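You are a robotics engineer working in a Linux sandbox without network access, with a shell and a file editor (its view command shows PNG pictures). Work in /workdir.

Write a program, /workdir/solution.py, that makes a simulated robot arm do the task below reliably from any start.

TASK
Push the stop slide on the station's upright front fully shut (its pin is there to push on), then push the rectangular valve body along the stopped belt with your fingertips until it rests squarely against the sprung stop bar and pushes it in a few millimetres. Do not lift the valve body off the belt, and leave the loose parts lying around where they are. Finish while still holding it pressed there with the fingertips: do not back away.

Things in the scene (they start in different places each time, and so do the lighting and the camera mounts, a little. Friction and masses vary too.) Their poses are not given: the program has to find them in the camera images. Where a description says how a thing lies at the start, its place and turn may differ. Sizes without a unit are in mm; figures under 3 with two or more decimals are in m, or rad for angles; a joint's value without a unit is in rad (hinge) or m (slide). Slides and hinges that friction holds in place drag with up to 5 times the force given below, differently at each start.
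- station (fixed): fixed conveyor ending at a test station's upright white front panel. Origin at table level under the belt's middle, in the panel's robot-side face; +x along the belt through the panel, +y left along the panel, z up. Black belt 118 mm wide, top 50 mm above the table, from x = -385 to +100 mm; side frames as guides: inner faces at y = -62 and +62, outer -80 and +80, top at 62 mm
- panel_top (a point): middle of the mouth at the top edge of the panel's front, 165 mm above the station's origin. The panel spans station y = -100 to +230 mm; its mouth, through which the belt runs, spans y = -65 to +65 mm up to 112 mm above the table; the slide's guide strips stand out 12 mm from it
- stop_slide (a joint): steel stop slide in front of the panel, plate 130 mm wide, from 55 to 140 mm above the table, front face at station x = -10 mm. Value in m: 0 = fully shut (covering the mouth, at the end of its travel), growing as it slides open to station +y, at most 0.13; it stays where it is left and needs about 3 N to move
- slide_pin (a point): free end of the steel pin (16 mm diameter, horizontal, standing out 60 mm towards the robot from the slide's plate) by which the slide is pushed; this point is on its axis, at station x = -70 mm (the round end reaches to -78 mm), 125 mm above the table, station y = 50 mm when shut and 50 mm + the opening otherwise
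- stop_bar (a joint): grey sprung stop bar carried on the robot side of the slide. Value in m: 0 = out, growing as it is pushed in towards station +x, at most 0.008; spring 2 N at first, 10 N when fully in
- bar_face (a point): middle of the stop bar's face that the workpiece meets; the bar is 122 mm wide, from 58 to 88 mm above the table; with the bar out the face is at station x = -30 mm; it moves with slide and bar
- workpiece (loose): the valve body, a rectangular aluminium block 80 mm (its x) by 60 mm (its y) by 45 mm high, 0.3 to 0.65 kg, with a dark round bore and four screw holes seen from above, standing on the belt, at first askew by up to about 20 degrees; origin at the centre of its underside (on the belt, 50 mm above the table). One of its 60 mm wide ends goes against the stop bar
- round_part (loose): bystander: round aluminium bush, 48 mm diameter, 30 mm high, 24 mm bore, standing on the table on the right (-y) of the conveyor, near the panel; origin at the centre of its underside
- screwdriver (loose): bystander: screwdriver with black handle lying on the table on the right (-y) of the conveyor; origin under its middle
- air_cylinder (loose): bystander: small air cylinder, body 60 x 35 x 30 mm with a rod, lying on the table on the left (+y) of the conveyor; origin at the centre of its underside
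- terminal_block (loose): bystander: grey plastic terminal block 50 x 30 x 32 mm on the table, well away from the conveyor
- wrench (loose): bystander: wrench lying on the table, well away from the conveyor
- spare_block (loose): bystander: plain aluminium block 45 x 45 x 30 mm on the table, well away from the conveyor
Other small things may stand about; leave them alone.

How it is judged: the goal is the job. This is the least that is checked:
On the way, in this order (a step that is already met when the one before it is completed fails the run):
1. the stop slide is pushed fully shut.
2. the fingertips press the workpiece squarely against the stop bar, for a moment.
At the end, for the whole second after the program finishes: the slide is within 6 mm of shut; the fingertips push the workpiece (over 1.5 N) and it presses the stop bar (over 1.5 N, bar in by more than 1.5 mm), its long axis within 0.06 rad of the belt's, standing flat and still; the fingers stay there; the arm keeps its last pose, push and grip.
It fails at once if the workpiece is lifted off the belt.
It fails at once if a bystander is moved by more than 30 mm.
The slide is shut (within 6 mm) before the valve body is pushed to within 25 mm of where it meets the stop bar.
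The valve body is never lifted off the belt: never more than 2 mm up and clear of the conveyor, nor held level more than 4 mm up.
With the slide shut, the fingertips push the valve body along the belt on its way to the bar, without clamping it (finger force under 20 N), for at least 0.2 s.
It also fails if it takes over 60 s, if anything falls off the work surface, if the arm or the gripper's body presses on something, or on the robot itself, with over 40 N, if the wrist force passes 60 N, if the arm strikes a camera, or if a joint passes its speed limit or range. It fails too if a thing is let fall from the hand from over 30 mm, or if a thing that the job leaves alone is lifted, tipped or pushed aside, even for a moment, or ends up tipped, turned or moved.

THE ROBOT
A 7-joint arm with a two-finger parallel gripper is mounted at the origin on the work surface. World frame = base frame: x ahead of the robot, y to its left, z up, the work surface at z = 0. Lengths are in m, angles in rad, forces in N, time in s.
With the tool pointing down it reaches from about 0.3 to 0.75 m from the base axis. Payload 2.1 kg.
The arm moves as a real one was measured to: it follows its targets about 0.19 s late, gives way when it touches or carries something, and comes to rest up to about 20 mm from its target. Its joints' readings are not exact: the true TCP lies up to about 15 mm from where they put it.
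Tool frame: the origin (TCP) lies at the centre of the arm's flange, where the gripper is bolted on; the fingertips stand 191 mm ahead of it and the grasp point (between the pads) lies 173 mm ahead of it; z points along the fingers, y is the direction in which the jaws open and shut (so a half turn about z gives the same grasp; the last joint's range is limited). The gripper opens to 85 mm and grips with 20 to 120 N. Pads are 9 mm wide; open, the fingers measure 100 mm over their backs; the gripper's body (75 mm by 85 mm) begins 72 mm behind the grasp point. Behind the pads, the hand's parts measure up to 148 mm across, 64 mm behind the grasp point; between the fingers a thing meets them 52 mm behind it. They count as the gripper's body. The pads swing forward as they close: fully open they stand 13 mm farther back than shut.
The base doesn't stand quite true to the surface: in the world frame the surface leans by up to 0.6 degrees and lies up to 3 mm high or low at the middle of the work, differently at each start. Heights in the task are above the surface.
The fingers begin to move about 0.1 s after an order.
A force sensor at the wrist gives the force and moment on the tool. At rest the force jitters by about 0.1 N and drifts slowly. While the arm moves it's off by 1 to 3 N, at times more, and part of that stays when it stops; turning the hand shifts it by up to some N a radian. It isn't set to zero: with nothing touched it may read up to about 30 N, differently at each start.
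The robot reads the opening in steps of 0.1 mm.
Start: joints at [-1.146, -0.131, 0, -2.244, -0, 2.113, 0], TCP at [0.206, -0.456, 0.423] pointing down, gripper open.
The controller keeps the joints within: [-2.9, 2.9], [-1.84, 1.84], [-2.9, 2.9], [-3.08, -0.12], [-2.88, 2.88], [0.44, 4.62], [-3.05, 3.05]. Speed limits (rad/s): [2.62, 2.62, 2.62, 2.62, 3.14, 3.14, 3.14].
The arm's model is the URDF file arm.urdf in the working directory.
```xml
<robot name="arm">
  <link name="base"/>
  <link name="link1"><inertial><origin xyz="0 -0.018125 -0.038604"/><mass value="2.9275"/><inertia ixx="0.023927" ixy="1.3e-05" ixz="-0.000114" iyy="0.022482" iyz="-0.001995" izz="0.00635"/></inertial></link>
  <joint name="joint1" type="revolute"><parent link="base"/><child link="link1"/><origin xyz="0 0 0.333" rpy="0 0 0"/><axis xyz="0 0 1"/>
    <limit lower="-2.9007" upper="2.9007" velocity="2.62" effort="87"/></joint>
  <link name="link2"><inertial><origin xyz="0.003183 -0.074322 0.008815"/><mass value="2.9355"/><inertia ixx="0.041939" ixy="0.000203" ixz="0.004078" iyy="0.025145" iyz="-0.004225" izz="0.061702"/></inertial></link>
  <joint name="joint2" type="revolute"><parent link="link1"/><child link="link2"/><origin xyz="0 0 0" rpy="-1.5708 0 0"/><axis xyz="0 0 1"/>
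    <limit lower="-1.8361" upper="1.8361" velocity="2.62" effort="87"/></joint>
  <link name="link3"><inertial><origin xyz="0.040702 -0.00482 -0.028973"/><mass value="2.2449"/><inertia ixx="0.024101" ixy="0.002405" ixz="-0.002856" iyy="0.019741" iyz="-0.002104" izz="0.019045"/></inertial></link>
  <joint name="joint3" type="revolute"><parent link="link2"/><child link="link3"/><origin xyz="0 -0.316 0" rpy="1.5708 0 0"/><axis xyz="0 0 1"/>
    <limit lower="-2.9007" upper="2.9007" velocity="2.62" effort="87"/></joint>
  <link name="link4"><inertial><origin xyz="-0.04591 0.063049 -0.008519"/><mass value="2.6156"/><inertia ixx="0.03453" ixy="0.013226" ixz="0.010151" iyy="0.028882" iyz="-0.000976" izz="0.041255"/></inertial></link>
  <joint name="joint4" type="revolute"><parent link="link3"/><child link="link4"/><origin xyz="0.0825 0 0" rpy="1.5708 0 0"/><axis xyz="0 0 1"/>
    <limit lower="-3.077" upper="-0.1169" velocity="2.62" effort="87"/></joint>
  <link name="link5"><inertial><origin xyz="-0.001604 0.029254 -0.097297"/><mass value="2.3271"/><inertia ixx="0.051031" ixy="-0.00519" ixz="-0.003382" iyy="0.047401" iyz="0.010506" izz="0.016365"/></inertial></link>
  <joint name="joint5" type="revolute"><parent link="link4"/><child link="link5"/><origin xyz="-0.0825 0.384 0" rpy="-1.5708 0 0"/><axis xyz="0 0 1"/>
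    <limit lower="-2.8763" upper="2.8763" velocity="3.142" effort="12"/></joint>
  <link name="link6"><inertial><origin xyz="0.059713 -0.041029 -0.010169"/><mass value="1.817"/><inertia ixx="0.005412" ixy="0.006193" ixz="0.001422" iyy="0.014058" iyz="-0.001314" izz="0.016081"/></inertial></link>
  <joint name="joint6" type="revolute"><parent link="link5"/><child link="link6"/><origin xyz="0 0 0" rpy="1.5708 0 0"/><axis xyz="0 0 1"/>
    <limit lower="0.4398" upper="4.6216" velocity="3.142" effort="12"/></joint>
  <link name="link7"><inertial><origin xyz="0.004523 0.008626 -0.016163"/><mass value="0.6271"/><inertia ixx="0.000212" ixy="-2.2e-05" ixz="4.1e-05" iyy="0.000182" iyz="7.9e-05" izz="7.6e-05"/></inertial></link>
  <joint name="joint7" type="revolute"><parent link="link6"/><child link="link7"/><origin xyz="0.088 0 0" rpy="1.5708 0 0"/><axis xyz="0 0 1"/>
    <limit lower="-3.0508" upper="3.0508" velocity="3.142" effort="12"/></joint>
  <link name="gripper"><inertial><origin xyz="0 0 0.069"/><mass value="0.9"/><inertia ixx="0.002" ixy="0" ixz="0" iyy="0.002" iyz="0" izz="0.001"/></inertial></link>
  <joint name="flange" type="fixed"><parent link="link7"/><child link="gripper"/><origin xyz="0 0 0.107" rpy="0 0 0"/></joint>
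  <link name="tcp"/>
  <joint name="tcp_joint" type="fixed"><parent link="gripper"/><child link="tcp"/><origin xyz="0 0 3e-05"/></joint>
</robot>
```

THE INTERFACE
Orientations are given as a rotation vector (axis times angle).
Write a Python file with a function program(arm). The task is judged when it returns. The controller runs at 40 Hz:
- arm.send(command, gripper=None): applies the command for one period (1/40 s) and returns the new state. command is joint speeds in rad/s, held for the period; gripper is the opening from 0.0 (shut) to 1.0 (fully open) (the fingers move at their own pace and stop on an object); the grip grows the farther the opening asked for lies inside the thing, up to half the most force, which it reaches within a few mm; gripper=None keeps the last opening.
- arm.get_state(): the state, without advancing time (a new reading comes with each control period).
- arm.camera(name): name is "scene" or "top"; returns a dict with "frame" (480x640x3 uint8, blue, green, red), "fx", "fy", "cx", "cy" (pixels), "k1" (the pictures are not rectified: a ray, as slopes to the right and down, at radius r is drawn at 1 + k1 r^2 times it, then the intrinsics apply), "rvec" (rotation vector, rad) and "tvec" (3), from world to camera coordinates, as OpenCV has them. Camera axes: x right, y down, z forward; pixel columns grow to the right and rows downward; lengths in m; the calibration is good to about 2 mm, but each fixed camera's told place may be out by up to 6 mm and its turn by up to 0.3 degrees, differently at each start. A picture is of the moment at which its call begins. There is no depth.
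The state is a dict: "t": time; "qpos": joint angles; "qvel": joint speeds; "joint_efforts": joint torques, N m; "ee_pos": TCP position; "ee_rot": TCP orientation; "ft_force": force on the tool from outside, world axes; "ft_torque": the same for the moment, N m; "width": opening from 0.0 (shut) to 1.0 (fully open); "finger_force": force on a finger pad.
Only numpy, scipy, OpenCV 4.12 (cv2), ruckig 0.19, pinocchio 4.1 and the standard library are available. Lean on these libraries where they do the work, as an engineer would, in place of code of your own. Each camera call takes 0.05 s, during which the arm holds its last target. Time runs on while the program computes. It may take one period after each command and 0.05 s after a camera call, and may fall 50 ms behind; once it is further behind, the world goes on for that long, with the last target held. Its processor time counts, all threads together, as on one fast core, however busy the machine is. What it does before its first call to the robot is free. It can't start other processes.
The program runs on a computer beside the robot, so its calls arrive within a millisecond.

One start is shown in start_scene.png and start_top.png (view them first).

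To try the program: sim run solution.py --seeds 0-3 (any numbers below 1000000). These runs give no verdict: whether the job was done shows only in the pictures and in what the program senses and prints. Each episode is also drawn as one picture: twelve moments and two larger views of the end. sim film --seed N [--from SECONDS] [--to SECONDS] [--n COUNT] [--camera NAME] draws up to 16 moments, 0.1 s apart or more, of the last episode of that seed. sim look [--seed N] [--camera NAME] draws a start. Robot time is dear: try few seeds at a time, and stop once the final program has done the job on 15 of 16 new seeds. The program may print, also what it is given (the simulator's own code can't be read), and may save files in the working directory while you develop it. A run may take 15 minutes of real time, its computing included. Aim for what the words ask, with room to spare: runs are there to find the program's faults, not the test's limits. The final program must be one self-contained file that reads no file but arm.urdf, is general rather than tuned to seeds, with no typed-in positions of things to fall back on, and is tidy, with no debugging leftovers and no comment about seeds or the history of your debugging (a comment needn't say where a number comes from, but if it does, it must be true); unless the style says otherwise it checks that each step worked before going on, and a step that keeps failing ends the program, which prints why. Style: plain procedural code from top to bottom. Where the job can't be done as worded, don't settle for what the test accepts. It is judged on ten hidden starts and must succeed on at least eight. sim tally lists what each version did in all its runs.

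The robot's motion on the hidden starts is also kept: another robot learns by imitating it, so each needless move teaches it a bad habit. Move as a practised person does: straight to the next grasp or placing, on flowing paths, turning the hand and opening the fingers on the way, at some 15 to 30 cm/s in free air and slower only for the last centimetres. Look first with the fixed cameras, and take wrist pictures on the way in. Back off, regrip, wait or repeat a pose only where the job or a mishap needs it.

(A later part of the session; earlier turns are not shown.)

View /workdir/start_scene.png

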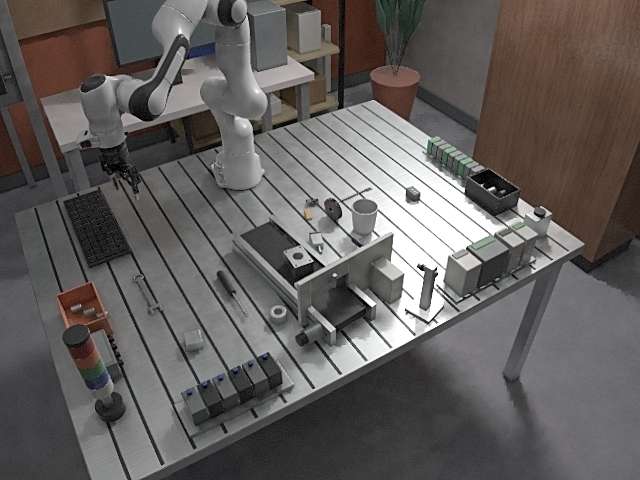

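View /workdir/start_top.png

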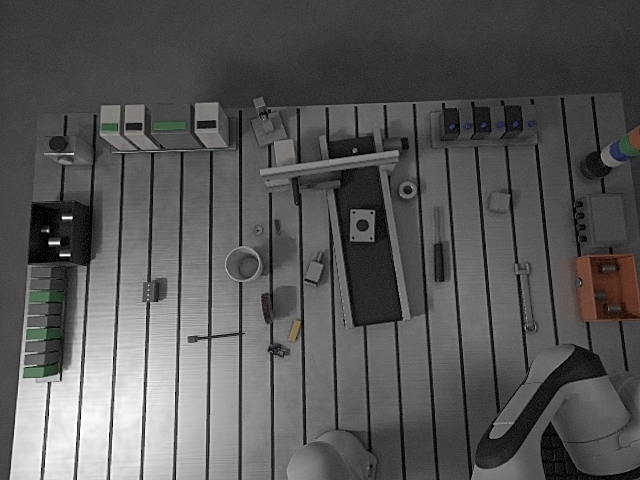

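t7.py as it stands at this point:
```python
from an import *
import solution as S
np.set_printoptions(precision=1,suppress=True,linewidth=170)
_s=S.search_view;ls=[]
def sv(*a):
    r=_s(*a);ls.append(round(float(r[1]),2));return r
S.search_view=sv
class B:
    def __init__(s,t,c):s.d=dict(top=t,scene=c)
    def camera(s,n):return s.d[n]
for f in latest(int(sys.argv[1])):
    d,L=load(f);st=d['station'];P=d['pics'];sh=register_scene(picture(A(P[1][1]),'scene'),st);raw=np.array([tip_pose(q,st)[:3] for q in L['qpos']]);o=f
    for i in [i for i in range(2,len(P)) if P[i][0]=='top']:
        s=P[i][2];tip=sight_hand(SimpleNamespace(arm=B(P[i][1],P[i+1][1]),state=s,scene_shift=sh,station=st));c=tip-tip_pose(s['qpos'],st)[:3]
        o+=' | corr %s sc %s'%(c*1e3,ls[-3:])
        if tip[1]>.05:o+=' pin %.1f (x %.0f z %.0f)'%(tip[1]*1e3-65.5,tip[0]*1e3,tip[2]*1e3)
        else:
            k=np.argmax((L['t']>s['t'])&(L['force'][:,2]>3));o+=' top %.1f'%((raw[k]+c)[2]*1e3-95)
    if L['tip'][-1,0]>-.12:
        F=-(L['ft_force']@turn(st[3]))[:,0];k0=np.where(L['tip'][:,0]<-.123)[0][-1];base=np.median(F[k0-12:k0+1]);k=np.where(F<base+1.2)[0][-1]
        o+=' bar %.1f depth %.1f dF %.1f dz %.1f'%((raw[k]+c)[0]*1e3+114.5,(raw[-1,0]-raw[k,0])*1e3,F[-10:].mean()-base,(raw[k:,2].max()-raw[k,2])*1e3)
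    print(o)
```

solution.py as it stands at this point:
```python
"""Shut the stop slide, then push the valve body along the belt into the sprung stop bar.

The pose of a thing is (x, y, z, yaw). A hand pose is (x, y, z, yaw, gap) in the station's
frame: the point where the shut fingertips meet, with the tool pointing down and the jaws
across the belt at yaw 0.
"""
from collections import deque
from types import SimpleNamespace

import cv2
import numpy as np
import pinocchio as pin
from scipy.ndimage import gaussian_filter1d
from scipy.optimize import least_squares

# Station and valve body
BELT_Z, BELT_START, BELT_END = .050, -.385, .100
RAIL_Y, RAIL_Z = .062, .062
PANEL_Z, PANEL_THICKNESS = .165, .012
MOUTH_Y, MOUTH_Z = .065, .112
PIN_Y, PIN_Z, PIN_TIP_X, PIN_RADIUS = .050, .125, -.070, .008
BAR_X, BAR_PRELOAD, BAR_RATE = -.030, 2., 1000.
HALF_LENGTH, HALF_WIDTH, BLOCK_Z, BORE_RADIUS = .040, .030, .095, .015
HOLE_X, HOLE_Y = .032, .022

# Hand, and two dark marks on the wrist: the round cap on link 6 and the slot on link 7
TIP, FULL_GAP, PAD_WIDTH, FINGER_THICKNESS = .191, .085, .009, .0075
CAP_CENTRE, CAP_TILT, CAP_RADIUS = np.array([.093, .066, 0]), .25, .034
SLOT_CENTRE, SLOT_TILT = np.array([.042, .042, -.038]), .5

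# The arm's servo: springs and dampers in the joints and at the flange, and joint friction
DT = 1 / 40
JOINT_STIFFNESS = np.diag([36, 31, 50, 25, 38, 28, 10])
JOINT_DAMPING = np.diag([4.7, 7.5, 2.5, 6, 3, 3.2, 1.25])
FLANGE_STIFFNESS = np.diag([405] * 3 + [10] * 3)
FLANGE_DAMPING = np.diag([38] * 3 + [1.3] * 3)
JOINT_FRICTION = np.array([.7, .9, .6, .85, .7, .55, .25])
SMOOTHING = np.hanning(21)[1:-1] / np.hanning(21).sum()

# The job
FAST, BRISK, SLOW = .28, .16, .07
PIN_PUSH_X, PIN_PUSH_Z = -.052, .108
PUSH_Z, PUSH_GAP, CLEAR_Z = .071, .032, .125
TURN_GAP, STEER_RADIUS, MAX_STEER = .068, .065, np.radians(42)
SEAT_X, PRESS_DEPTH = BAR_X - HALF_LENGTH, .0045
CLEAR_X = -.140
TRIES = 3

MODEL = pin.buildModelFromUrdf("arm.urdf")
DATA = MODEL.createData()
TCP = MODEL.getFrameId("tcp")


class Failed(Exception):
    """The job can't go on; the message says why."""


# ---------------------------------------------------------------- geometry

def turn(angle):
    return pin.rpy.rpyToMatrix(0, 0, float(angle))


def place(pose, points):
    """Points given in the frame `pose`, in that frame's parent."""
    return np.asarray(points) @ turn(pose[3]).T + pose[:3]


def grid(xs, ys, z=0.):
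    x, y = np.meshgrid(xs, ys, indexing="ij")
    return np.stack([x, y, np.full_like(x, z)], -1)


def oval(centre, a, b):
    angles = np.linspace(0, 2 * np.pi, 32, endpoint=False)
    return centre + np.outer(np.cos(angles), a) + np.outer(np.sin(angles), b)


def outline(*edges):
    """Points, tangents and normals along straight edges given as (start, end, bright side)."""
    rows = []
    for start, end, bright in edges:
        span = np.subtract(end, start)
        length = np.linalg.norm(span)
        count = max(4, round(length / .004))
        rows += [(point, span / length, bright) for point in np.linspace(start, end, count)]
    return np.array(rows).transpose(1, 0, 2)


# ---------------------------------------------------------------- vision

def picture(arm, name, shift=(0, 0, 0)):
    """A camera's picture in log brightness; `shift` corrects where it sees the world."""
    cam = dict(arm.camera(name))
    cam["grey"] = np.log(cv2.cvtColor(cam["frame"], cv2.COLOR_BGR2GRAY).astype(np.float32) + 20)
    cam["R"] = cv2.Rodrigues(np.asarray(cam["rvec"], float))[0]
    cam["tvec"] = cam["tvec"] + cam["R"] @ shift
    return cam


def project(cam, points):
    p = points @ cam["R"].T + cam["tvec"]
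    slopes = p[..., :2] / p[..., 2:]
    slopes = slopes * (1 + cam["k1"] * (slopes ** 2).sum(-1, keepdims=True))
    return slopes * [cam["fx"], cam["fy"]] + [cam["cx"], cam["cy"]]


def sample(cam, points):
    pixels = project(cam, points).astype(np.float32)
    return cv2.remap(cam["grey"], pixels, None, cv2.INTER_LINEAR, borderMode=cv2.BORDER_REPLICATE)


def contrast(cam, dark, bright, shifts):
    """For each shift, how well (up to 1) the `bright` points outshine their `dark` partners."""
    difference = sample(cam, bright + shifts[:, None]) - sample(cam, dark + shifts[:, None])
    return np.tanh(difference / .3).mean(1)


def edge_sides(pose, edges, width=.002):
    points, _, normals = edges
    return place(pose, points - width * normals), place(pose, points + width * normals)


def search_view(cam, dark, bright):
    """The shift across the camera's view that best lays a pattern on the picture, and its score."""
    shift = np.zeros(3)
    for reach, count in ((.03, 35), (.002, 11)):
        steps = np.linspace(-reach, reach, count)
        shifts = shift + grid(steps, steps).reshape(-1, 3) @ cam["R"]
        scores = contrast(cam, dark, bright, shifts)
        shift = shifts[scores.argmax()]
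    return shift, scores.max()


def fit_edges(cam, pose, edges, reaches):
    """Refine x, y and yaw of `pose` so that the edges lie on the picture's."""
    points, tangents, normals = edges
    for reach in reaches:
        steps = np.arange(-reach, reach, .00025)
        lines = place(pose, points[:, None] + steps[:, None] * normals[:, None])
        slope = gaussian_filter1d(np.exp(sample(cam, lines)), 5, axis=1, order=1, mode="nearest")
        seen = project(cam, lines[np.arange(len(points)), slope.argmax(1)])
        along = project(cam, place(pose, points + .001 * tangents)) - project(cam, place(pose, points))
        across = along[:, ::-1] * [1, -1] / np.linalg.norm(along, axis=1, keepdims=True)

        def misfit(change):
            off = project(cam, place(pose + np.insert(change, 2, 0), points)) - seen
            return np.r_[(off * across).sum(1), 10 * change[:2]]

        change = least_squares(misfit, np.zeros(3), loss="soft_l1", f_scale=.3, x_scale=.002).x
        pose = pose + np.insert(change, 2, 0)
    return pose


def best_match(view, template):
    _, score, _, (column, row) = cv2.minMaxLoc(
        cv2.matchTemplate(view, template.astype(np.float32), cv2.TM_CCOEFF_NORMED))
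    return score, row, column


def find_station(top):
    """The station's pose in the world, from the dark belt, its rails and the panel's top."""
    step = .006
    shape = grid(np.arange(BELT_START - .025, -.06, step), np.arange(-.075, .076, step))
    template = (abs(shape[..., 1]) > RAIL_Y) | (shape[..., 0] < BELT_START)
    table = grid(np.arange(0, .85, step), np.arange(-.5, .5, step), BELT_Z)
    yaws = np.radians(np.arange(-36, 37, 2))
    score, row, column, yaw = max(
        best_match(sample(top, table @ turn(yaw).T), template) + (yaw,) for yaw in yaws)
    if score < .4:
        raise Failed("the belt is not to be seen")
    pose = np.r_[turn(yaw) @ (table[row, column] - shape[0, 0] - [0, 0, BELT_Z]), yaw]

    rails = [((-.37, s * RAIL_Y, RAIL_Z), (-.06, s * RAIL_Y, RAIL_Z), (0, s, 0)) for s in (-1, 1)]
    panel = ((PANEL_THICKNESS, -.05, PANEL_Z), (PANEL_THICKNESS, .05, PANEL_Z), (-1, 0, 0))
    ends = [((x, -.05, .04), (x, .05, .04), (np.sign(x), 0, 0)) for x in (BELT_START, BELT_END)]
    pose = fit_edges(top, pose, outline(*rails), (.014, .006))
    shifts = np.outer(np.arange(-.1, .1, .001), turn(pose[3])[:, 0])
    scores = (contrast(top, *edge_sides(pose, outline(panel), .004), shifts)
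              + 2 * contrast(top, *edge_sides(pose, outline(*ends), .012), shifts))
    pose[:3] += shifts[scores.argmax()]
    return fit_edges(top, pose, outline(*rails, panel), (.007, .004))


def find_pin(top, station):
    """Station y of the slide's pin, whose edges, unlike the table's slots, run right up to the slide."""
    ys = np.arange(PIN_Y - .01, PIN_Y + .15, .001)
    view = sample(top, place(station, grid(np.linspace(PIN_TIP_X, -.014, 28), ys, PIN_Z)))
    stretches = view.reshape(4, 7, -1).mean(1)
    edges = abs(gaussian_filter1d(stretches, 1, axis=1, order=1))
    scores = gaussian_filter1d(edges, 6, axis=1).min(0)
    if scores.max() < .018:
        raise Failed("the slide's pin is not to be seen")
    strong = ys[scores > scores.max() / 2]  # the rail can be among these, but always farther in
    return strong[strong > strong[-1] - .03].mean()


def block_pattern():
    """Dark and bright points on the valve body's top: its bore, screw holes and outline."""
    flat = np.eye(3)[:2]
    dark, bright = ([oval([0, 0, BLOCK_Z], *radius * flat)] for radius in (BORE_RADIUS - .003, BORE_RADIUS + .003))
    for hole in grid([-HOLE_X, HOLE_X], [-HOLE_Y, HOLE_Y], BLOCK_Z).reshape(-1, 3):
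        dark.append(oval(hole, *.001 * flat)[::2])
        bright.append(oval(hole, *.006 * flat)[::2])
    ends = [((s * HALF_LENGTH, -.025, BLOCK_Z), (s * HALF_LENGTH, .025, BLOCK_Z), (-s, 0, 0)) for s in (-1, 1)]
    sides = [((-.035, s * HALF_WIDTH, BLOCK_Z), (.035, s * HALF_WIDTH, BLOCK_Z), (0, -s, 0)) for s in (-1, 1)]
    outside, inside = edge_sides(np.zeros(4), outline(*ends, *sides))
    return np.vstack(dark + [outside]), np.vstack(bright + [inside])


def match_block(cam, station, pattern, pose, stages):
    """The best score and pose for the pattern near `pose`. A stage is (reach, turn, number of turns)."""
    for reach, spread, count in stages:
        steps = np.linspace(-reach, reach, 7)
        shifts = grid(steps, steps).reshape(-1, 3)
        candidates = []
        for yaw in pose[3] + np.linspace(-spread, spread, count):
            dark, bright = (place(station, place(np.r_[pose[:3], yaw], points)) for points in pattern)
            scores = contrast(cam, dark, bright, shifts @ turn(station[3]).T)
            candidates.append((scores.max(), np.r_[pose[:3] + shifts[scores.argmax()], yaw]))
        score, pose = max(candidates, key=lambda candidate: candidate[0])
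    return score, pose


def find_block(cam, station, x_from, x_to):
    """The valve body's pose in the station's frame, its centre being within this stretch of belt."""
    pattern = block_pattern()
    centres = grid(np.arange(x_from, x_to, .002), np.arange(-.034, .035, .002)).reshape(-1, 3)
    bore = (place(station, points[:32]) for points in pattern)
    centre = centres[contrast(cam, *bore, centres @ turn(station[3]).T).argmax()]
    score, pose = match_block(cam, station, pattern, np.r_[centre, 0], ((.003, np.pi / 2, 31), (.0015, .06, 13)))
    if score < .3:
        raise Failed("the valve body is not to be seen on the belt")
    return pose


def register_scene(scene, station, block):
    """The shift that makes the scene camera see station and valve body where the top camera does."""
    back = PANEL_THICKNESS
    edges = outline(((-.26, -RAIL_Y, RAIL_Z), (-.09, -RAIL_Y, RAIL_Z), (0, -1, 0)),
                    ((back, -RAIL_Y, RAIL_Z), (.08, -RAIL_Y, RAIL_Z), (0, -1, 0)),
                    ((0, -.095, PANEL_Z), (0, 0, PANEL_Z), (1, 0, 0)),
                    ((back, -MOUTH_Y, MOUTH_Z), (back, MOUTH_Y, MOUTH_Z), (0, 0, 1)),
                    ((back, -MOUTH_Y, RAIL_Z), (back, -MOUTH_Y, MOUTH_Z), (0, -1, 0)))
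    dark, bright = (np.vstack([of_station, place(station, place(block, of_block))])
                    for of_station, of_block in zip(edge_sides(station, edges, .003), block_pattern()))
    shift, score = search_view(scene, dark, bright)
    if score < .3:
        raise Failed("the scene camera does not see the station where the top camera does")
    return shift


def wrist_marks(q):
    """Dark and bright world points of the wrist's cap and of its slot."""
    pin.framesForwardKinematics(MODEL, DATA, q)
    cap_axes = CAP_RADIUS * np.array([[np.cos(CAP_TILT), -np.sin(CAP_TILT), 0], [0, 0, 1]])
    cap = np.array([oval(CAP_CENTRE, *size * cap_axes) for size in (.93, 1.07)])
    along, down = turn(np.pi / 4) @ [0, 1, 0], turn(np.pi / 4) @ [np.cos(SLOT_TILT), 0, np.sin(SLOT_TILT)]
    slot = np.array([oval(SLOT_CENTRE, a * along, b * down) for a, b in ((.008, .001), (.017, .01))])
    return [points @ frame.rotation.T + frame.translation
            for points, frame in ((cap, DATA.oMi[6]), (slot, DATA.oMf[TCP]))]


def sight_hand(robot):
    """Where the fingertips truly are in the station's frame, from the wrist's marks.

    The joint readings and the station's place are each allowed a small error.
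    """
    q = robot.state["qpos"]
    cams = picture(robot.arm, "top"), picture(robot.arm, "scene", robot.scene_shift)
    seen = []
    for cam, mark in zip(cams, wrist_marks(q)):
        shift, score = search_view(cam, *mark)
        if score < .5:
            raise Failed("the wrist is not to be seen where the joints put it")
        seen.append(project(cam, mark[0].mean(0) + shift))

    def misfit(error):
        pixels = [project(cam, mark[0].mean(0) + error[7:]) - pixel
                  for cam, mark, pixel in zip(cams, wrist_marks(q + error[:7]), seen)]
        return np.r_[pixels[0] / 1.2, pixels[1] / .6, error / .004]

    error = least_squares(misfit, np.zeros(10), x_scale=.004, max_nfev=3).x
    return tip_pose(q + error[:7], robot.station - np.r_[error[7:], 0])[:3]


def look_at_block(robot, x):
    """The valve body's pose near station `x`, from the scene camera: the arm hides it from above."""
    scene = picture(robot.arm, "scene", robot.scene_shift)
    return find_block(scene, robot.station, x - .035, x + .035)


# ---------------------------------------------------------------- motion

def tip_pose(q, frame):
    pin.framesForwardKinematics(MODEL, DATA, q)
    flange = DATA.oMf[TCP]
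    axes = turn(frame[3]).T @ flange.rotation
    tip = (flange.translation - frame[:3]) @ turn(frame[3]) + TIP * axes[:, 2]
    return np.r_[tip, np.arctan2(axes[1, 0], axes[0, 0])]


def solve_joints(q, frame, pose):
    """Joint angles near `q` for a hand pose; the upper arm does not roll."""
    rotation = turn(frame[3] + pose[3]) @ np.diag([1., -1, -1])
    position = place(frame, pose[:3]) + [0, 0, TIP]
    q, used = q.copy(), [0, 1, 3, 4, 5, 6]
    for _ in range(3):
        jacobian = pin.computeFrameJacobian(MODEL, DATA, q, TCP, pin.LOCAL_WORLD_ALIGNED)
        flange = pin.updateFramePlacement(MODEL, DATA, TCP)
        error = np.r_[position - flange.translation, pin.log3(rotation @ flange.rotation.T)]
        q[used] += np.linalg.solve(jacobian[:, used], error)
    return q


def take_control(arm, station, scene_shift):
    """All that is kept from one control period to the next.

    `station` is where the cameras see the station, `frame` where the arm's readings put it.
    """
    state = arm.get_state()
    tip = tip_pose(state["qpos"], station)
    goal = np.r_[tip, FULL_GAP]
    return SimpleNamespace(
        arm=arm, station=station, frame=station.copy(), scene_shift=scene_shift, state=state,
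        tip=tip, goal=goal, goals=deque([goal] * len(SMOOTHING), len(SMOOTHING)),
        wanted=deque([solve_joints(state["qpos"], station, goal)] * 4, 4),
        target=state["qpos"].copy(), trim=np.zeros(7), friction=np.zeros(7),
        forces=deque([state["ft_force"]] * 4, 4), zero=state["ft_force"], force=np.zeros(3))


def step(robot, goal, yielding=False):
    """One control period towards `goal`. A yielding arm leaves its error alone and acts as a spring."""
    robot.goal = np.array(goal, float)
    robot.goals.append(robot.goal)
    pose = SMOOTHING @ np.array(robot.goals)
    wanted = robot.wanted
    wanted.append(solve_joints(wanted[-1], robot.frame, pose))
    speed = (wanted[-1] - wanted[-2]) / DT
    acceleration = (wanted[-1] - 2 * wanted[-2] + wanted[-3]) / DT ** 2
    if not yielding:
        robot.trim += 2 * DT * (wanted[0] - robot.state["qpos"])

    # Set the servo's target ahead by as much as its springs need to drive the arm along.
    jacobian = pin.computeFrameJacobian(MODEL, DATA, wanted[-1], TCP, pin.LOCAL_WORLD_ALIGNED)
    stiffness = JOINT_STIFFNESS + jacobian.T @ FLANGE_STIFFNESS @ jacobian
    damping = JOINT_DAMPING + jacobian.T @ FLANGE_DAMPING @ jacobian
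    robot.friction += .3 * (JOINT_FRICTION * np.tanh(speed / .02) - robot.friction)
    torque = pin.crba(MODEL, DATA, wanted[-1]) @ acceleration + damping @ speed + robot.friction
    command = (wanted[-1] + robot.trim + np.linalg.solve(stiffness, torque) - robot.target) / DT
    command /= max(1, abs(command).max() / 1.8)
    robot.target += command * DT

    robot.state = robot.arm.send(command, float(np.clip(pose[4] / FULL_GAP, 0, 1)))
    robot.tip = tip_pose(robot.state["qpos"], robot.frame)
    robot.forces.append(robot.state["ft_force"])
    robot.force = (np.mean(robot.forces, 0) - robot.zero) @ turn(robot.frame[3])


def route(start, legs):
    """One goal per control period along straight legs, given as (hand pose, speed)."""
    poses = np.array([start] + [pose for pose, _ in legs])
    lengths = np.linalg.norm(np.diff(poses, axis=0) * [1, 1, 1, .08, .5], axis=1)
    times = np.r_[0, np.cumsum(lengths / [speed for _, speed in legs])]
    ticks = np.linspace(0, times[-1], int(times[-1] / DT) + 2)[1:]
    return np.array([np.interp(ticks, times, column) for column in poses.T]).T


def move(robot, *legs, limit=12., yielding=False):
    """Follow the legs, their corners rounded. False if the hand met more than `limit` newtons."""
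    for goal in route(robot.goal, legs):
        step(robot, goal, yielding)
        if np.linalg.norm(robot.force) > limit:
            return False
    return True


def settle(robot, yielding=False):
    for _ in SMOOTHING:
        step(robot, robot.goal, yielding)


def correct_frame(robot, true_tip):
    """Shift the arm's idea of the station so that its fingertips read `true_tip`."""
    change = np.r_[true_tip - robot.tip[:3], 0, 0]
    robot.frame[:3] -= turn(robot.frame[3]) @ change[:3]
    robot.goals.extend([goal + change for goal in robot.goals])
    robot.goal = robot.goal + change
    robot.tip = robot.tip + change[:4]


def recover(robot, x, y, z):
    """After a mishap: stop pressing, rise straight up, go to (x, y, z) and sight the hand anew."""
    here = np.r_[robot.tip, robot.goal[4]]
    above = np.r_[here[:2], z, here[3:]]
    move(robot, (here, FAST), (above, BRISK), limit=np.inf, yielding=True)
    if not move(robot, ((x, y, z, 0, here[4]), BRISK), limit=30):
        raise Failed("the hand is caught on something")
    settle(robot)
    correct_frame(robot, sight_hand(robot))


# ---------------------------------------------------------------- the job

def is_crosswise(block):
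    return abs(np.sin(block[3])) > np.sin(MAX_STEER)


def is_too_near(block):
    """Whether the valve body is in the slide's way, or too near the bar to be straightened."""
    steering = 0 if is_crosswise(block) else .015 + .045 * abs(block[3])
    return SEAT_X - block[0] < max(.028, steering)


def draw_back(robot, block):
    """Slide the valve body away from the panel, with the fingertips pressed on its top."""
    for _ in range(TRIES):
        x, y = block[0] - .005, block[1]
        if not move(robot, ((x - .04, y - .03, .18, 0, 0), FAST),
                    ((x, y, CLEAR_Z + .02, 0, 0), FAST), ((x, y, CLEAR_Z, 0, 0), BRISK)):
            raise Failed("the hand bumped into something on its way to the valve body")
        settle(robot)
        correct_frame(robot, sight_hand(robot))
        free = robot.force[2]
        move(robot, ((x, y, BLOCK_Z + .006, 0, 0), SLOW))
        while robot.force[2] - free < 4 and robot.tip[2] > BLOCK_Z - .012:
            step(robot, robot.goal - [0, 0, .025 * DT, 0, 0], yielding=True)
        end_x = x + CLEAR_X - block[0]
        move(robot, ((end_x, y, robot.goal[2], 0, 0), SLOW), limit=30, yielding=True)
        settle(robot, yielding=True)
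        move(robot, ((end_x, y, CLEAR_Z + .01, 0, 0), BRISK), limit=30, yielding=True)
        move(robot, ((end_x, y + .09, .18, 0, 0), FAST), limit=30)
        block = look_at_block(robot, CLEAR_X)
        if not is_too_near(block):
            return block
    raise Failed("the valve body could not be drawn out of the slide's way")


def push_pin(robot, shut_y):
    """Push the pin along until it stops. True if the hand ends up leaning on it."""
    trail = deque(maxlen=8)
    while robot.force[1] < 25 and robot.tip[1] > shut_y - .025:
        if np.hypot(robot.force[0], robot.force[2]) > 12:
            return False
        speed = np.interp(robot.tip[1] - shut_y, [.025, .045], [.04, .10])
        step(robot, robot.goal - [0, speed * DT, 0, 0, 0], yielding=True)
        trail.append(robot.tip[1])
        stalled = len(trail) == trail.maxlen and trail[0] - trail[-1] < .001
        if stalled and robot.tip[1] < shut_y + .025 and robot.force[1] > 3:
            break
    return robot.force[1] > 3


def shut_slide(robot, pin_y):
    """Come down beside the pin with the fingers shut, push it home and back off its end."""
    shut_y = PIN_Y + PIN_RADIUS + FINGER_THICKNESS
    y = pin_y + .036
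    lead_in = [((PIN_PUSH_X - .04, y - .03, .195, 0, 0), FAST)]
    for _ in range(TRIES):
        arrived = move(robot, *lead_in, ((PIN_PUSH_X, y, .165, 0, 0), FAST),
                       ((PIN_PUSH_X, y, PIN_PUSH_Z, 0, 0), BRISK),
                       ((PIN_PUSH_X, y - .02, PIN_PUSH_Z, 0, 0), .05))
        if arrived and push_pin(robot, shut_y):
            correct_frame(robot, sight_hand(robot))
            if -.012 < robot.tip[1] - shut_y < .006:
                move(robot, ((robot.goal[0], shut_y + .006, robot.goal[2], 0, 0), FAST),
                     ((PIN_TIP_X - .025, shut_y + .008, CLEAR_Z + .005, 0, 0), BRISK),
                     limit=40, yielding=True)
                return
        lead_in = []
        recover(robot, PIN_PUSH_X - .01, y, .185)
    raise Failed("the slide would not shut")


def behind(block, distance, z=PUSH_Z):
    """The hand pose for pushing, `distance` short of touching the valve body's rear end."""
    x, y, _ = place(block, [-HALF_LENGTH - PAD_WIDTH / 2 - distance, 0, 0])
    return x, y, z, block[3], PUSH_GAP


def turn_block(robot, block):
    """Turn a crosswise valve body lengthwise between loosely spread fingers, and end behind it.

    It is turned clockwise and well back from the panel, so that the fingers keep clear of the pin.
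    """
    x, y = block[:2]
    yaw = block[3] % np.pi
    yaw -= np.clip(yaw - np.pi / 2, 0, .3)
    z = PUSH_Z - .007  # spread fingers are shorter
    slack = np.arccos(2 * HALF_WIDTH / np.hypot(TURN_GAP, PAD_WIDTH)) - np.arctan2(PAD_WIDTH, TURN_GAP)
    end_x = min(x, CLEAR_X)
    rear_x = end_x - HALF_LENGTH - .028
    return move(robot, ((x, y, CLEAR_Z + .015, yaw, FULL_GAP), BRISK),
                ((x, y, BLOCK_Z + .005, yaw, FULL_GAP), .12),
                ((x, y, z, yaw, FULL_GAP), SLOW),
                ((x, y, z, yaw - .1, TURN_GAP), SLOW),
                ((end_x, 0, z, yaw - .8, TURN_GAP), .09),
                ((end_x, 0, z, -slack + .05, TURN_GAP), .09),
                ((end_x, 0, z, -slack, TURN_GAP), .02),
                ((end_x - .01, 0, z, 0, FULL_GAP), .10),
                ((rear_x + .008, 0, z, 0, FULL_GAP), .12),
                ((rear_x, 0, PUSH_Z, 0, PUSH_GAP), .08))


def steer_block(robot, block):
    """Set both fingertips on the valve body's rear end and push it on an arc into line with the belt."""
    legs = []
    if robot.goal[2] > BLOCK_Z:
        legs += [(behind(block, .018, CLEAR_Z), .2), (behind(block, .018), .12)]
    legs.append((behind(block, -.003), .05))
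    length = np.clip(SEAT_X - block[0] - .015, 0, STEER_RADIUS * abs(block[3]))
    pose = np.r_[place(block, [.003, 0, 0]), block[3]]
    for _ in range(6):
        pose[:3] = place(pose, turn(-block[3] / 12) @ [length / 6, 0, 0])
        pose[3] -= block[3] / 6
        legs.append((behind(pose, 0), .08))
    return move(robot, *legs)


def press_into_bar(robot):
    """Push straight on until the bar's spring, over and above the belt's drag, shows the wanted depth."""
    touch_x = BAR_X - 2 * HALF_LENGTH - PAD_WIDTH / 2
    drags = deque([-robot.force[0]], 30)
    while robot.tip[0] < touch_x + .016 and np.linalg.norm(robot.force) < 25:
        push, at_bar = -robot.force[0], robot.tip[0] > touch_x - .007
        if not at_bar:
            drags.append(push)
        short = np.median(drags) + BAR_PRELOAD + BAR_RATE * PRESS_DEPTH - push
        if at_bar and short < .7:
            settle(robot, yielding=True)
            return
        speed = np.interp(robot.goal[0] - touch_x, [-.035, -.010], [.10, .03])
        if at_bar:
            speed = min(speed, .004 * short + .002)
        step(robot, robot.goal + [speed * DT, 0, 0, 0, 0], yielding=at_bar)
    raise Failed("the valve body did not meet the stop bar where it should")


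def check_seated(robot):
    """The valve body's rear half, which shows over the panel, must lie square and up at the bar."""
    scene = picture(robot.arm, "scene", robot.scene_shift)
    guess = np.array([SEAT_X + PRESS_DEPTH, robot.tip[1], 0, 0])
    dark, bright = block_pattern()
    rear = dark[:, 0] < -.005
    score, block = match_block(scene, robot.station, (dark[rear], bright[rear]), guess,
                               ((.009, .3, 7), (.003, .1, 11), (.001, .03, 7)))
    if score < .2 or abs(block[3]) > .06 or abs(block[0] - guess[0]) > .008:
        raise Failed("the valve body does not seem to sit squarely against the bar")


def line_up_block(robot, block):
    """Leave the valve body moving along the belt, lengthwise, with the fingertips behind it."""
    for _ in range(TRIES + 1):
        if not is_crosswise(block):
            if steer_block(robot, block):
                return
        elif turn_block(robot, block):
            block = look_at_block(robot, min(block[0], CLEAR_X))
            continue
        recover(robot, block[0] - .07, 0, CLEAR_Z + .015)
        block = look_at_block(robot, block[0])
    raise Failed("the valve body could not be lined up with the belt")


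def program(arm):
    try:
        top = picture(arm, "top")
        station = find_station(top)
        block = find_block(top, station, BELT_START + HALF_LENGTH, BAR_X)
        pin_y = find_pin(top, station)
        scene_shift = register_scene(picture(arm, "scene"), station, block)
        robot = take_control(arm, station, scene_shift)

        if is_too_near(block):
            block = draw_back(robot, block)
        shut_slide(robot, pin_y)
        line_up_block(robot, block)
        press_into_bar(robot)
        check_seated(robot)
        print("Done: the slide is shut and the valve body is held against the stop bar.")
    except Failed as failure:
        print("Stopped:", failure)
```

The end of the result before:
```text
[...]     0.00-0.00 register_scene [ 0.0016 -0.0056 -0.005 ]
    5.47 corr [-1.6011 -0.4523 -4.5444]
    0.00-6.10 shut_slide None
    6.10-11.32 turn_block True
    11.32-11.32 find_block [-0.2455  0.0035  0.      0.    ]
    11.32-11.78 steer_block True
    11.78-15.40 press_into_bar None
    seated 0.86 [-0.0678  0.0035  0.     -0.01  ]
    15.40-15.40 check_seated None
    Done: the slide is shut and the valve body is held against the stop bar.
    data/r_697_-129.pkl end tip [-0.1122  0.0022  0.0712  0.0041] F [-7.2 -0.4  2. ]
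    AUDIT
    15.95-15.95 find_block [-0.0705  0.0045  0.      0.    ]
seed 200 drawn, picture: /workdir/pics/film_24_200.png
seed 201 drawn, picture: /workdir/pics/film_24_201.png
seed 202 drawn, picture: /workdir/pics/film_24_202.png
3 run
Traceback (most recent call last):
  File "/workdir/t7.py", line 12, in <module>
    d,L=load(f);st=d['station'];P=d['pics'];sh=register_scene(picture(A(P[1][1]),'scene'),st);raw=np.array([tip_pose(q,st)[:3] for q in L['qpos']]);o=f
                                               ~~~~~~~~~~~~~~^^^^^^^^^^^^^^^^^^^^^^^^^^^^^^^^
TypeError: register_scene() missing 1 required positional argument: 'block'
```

```bash
cd /workdir; python3 - <<'E'
s=open('solution.py').read()
def rep(a,b):
    global s
    assert a in s,a
    s=s.replace(a,b)
rep("rear_x = end_x - HALF_LENGTH - .028","rear_x = end_x - HALF_LENGTH - .033")
a=s.index('def line_up_block');b=s.index('def program');f=s[a:b];s=s[:a]+s[b:];rep('def press_into_bar',f+'def press_into_bar')
rep('''    dark, bright = ([oval([0, 0, BLOCK_Z], *radius * flat)] for radius in (BORE_RADIUS - .003, BORE_RADIUS + .003))
''','''    dark = [oval([0, 0, BLOCK_Z], *(BORE_RADIUS - .003) * flat)]
    bright = [oval([0, 0, BLOCK_Z], *(BORE_RADIUS + .003) * flat)]
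''')
rep('''    ends = [((s * HALF_LENGTH, -.025, BLOCK_Z), (s * HALF_LENGTH, .025, BLOCK_Z), (-s, 0, 0)) for s in (-1, 1)]
    sides = [((-.035, s * HALF_WIDTH, BLOCK_Z), (.035, s * HALF_WIDTH, BLOCK_Z), (0, -s, 0)) for s in (-1, 1)]
''','''    ends = [((s * HALF_LENGTH, -.025, BLOCK_Z), (s * HALF_LENGTH, .025, BLOCK_Z), (-s, 0, 0))
            for s in (-1, 1)]
    sides = [((-.035, s * HALF_WIDTH, BLOCK_Z), (.035, s * HALF_WIDTH, BLOCK_Z), (0, -s, 0))
             for s in (-1, 1)]
''')
rep("np.r_[centre, 0], ((.003","np.r_[centre, 0],\n                              ((.003")
rep("points[:32]) for","points[:OVAL_POINTS]) for");rep("2 * np.pi, 32,","2 * np.pi, OVAL_POINTS,");rep("TRIES = 3\n","TRIES = 3\n\nOVAL_POINTS = 32\n")
rep('''    along, down = turn(np.pi / 4) @ [0, 1, 0], turn(np.pi / 4) @ [np.cos(SLOT_TILT), 0, np.sin(SLOT_TILT)]
''','''    along = turn(np.pi / 4) @ [0, 1, 0]
    down = turn(np.pi / 4) @ [np.cos(SLOT_TILT), 0, np.sin(SLOT_TILT)]
''')
rep('''def edge_sides(pose, edges, width=.002):
''','''def edge_sides(pose, edges, width=.002):
    """Points on the dark side of an outline, and their partners on the bright side."""
''')
rep('''def tip_pose(q, frame):
''','''def tip_pose(q, frame):
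    """The fingertips' (x, y, z, yaw) in `frame`."""
''')
rep('''def settle(robot, yielding=False):
''','''def settle(robot, yielding=False):
    """Let the smoothed motion run out."""
''')
rep('''    slack = np.arccos''','''    # The hand turns this much farther than the valve body, which lies loose in the gap.
    slack = np.arccos''')
rep('''    lengths = np.linalg.norm(np.diff(poses, axis=0) * [1, 1, 1, .08, .5], axis=1)
''','''    travel = np.diff(poses, axis=0) * [1, 1, 1, .08, .5]  # turning and opening count as travel too
    lengths = np.linalg.norm(travel, axis=1)
''')
rep('''# The job
FAST, BRISK, SLOW = .28, .16, .07
PIN_PUSH_X, PIN_PUSH_Z = -.052, .108
PUSH_Z, PUSH_GAP, CLEAR_Z = .071, .032, .125
TURN_GAP, STEER_RADIUS, MAX_STEER = .068, .065, np.radians(42)
SEAT_X, PRESS_DEPTH = BAR_X - HALF_LENGTH, .0045
CLEAR_X = -.140
''','''# The job
FAST, BRISK, SLOW = .28, .16, .07
PIN_PUSH_X, PIN_PUSH_Z = -.052, .108  # fingertips when pushing the pin
PUSH_Z, PUSH_GAP = .071, .032  # fingertips when pushing the valve body
CLEAR_Z = .125  # fingertips when passing over it
STEER_RADIUS, MAX_STEER = .065, np.radians(42)  # a smaller skew is steered out by pushing,
TURN_GAP = .068  # a larger one is turned out between the fingers
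CLEAR_X = -.140  # the valve body's centre when it is well clear of slide and pin
SEAT_X = BAR_X - HALF_LENGTH  # its centre when it meets the bar
PRESS_DEPTH = .0045
''')
open('solution.py','w').write(s)
E
sed -i 's/sh=register_scene(picture(A(P\[1\]\[1\]),.scene.),st)/sh=d["shift"]/' t7.py; python3 t7.py 4; sim run solution.py --seeds 1000-1007
```

```text
data/r_713_-1.pkl | corr [-2.8  0.9 -3.9] sc [1.0, 1.0] pin 1.1 (x -53 z 99) bar 0.6 depth 3.8 dF 6.3 dz 0.3
data/r_646_22.pkl | corr [-5.3 -6.8 -5.2] sc [1.0, 0.99, 1.0] pin 3.2 (x -55 z 97) bar 0.3 depth 3.9 dF 6.6 dz 0.3
data/r_623_56.pkl | corr [-5.9 -5.1 -3.5] sc [1.0, 0.99, 0.87] pin 2.4 (x -57 z 99) bar -0.4 depth 3.9 dF 6.6 dz 0.2
data/r_697_-129.pkl | corr [-1.6 -0.5 -4.5] sc [0.87, 1.0, 1.0] pin 1.8 (x -53 z 99) bar -1.5 depth 3.8 dF 6.1 dz 0.1
seed 1000: ran (12.07 s, 0.17 s of it while the program computed)
  peaks (forces smoothed over 0.04 s; joint_speed as a share of its limit): {'wrist_N': 18.25, 'joint_speed': 0.34}
  printed:
    Done: the slide is shut and the valve body is held against the stop bar.
seed 1001: ran (12.22 s, 0.12 s of it while the program computed)
  peaks (forces smoothed over 0.04 s; joint_speed as a share of its limit): {'wrist_N': 15.3, 'joint_speed': 0.28}
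  printed:
    Done: the slide is shut and the valve body is held against the stop bar.
seed 1002: ran (11.98 s, 0.13 s of it while the program computed)
  peaks (forces smoothed over 0.04 s; joint_speed as a share of its limit): {'wrist_N': 14.07, 'joint_speed': 0.3}
  printed:
    Done: the slide is shut and the valve body is held against the stop bar.
seed 1003: ran (11.28 s, 0.13 s of it while the program computed)
  peaks (forces smoothed over 0.04 s; joint_speed as a share of its limit): {'wrist_N': 14.31, 'joint_speed': 0.25}
  printed:
    Done: the slide is shut and the valve body is held against the stop bar.
seed 1004: ran (11.48 s, 0.11 s of it while the program computed)
  peaks (forces smoothed over 0.04 s; joint_speed as a share of its limit): {'wrist_N': 14.61, 'joint_speed': 0.29}
  printed:
    Done: the slide is shut and the valve body is held against the stop bar.
seed 1005: ran (11.18 s, 0.11 s of it while the program computed)
  peaks (forces smoothed over 0.04 s; joint_speed as a share of its limit): {'wrist_N': 16.38, 'joint_speed': 0.27}
  printed:
    Done: the slide is shut and the valve body is held against the stop bar.
seed 1006: ran (11.79 s, 0.12 s of it while the program computed)
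  peaks (forces smoothed over 0.04 s; joint_speed as a share of its limit): {'wrist_N': 18.48, 'joint_speed': 0.28}
  printed:
    Done: the slide is shut and the valve body is held against the stop bar.
seed 1007: ran (11.22 s, 0.12 s of it while the program computed)
  peaks (forces smoothed over 0.04 s; joint_speed as a share of its limit): {'wrist_N': 15.09, 'joint_speed': 0.3}
  printed:
    Done: the slide is shut and the valve body is held against the stop bar.
seed 1000 drawn, picture: /workdir/pics/film_32_1000.png
seed 1001 drawn, picture: /workdir/pics/film_32_1001.png
seed 1002 drawn, picture: /workdir/pics/film_32_1002.png
seed 1003 drawn, picture: /workdir/pics/film_32_1003.png
seed 1004 drawn, picture: /workdir/pics/film_32_1004.png
seed 1005 drawn, picture: /workdir/pics/film_32_1005.png
seed 1006 drawn, picture: /workdir/pics/film_32_1006.png
seed 1007 drawn, picture: /workdir/pics/film_32_1007.png
8 run
```

```bash
cd /workdir; sim run solution.py --seeds 1008-1015 | grep -v drawn; sim tally; python3 -c "
import cv2,glob,numpy as np
ims=[]
for s in range(1000,1016):
    im=cv2.imread(glob.glob(f'pics/film_*_{s}.png')[0])[675:,600:][130:370,200:440];im=cv2.resize(im,None,fx=2,fy=2,interpolation=cv2.INTER_CUBIC);cv2.putText(im,str(s),(3,20),0,.7,(0,255,255),2);ims.append(im)
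cv2.imwrite('m.png',np.vstack([np.hstack(ims[i*4:i*4+4]) for i in range(4)]))"; sim film --seed 1006 --from 2.5 --to 10.5 --n 16 --camera scene
```

View /workdir/m.png

```text
seed 1008: ran (11.66 s, 0.13 s of it while the program computed)
  peaks (forces smoothed over 0.04 s; joint_speed as a share of its limit): {'wrist_N': 15.41, 'joint_speed': 0.28}
  printed:
    Done: the slide is shut and the valve body is held against the stop bar.
seed 1009: ran (11.02 s, 0.12 s of it while the program computed)
  peaks (forces smoothed over 0.04 s; joint_speed as a share of its limit): {'wrist_N': 15.64, 'joint_speed': 0.29}
  printed:
    Done: the slide is shut and the valve body is held against the stop bar.
seed 1010: ran (11.04 s, 0.12 s of it while the program computed)
  peaks (forces smoothed over 0.04 s; joint_speed as a share of its limit): {'wrist_N': 9.18, 'joint_speed': 0.25}
  printed:
    Done: the slide is shut and the valve body is held against the stop bar.
seed 1011: ran (12.1 s, 0.12 s of it while the program computed)
  peaks (forces smoothed over 0.04 s; joint_speed as a share of its limit): {'wrist_N': 18.66, 'joint_speed': 0.34}
  printed:
    Done: the slide is shut and the valve body is held against the stop bar.
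seed 1012: ran (12.31 s, 0.11 s of it while the program computed)
  peaks (forces smoothed over 0.04 s; joint_speed as a share of its limit): {'wrist_N': 12.72, 'joint_speed': 0.3}
  printed:
    Done: the slide is shut and the valve body is held against the stop bar.
seed 1013: ran (11.17 s, 0.14 s of it while the program computed)
  peaks (forces smoothed over 0.04 s; joint_speed as a share of its limit): {'wrist_N': 13.75, 'joint_speed': 0.28}
  printed:
    Done: the slide is shut and the valve body is held against the stop bar.
seed 1014: ran (11.37 s, 0.12 s of it while the program computed)
  peaks (forces smoothed over 0.04 s; joint_speed as a share of its limit): {'wrist_N': 16.98, 'joint_speed': 0.26}
  printed:
    Done: the slide is shut and the valve body is held against the stop bar.
seed 1015: ran (12.52 s, 0.12 s of it while the program computed)
  peaks (forces smoothed over 0.04 s; joint_speed as a share of its limit): {'wrist_N': 12.49, 'joint_speed': 0.36}
  printed:
    Done: the slide is shut and the valve body is held against the stop bar.
8 run
version 1, grab.py: 6 runs, on seeds 0-5; peak wrist force 0 N, highest fall 0 mm, largest shift of a thing to be left alone 0 mm
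version 2, x1.py: 2 runs, on seeds 0-1; peak wrist force 25 N, highest fall 0 mm, largest shift of a thing to be left alone 0 mm
version 3, dev.py: 3 runs, on seeds 0-2; peak wrist force 18 N, highest fall 0 mm, largest shift of a thing to be left alone 0 mm
version 4, dev.py: 4 runs, on seeds 9,143,150,165; peak wrist force 11 N, highest fall 0 mm, largest shift of a thing to be left alone 0 mm
version 5, dev.py: 3 runs, on seeds 9,150,165; peak wrist force 12 N, highest fall 0 mm, largest shift of a thing to be left alone 0 mm
version 6, f2.py: 1 runs, on seeds 34; peak wrist force 14 N, highest fall 0 mm, largest shift of a thing to be left alone 0 mm
version 7, f1.py: 1 runs, on seeds 3; peak wrist force 29 N, highest fall 0 mm, largest shift of a thing to be left alone 0 mm
version 8, dev.py: 4 runs, on seeds 34,200-202; peak wrist force 18 N, highest fall 0 mm, largest shift of a thing to be left alone 0 mm
version 9, solution.py as it stands: 16 runs, on seeds 1000-1015; peak wrist force 19 N, highest fall 0 mm, largest shift of a thing to be left alone 0 mm
picture: /workdir/pics/part_0_1006.png
```

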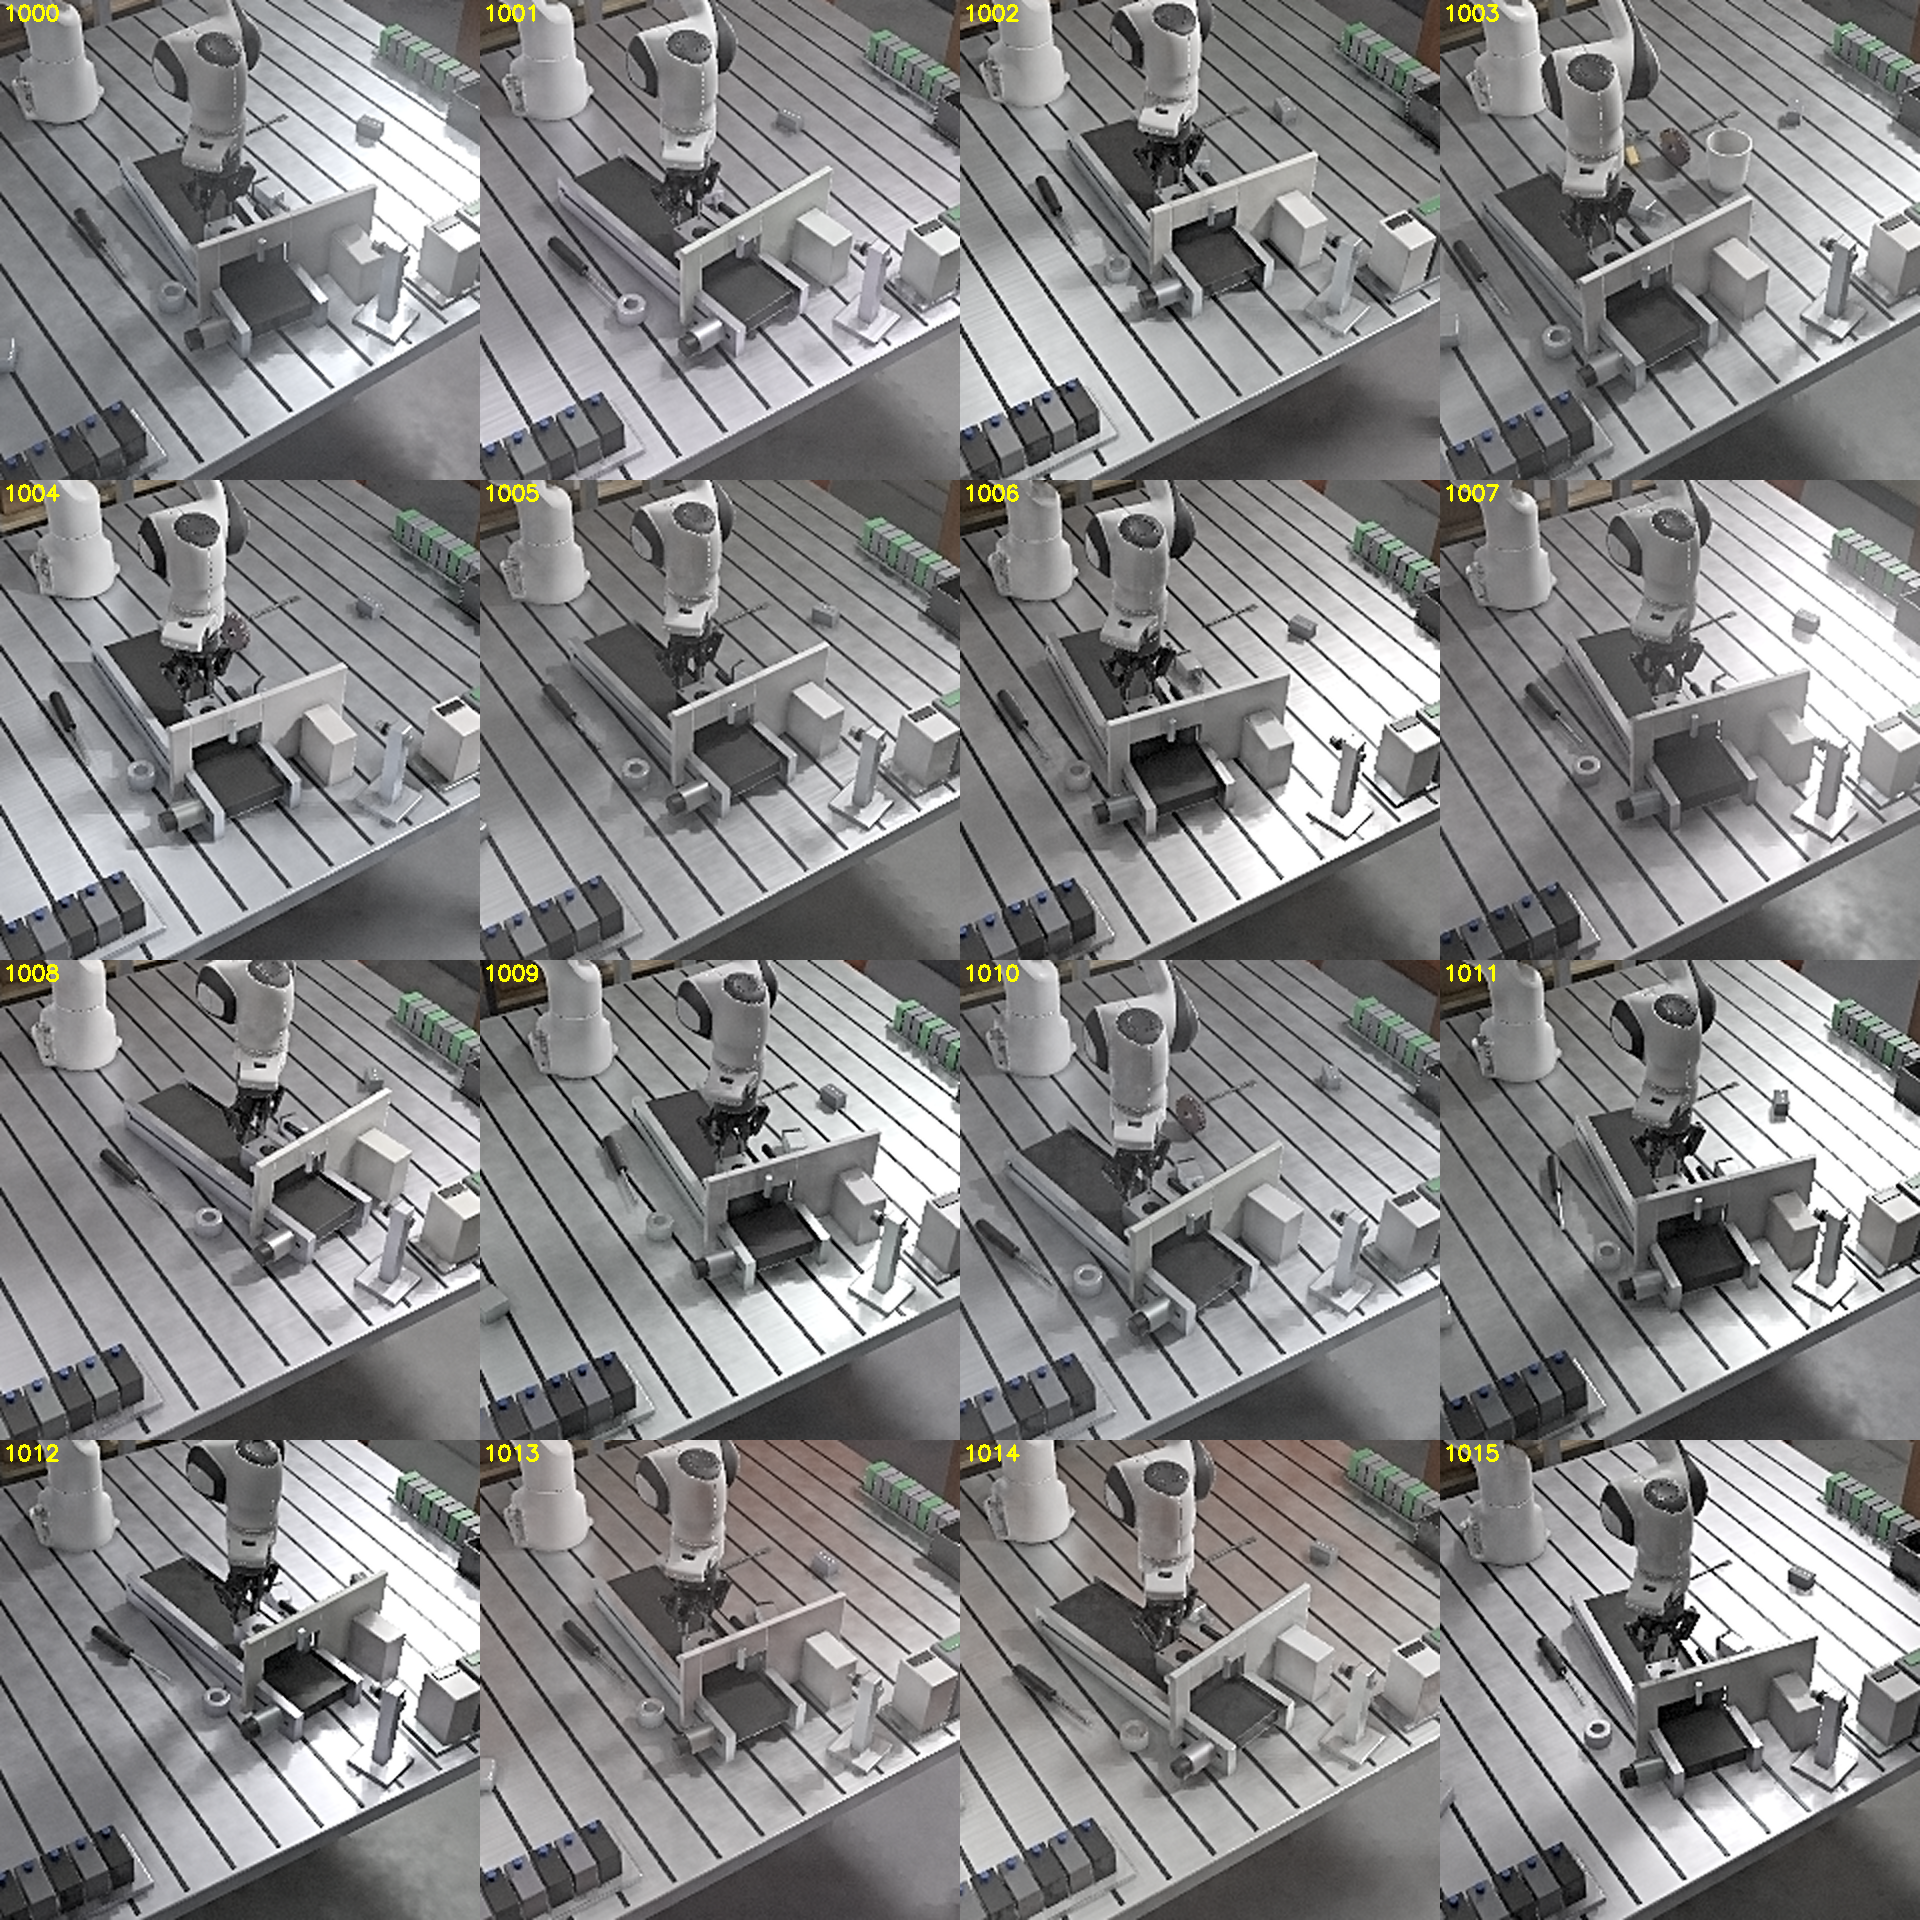

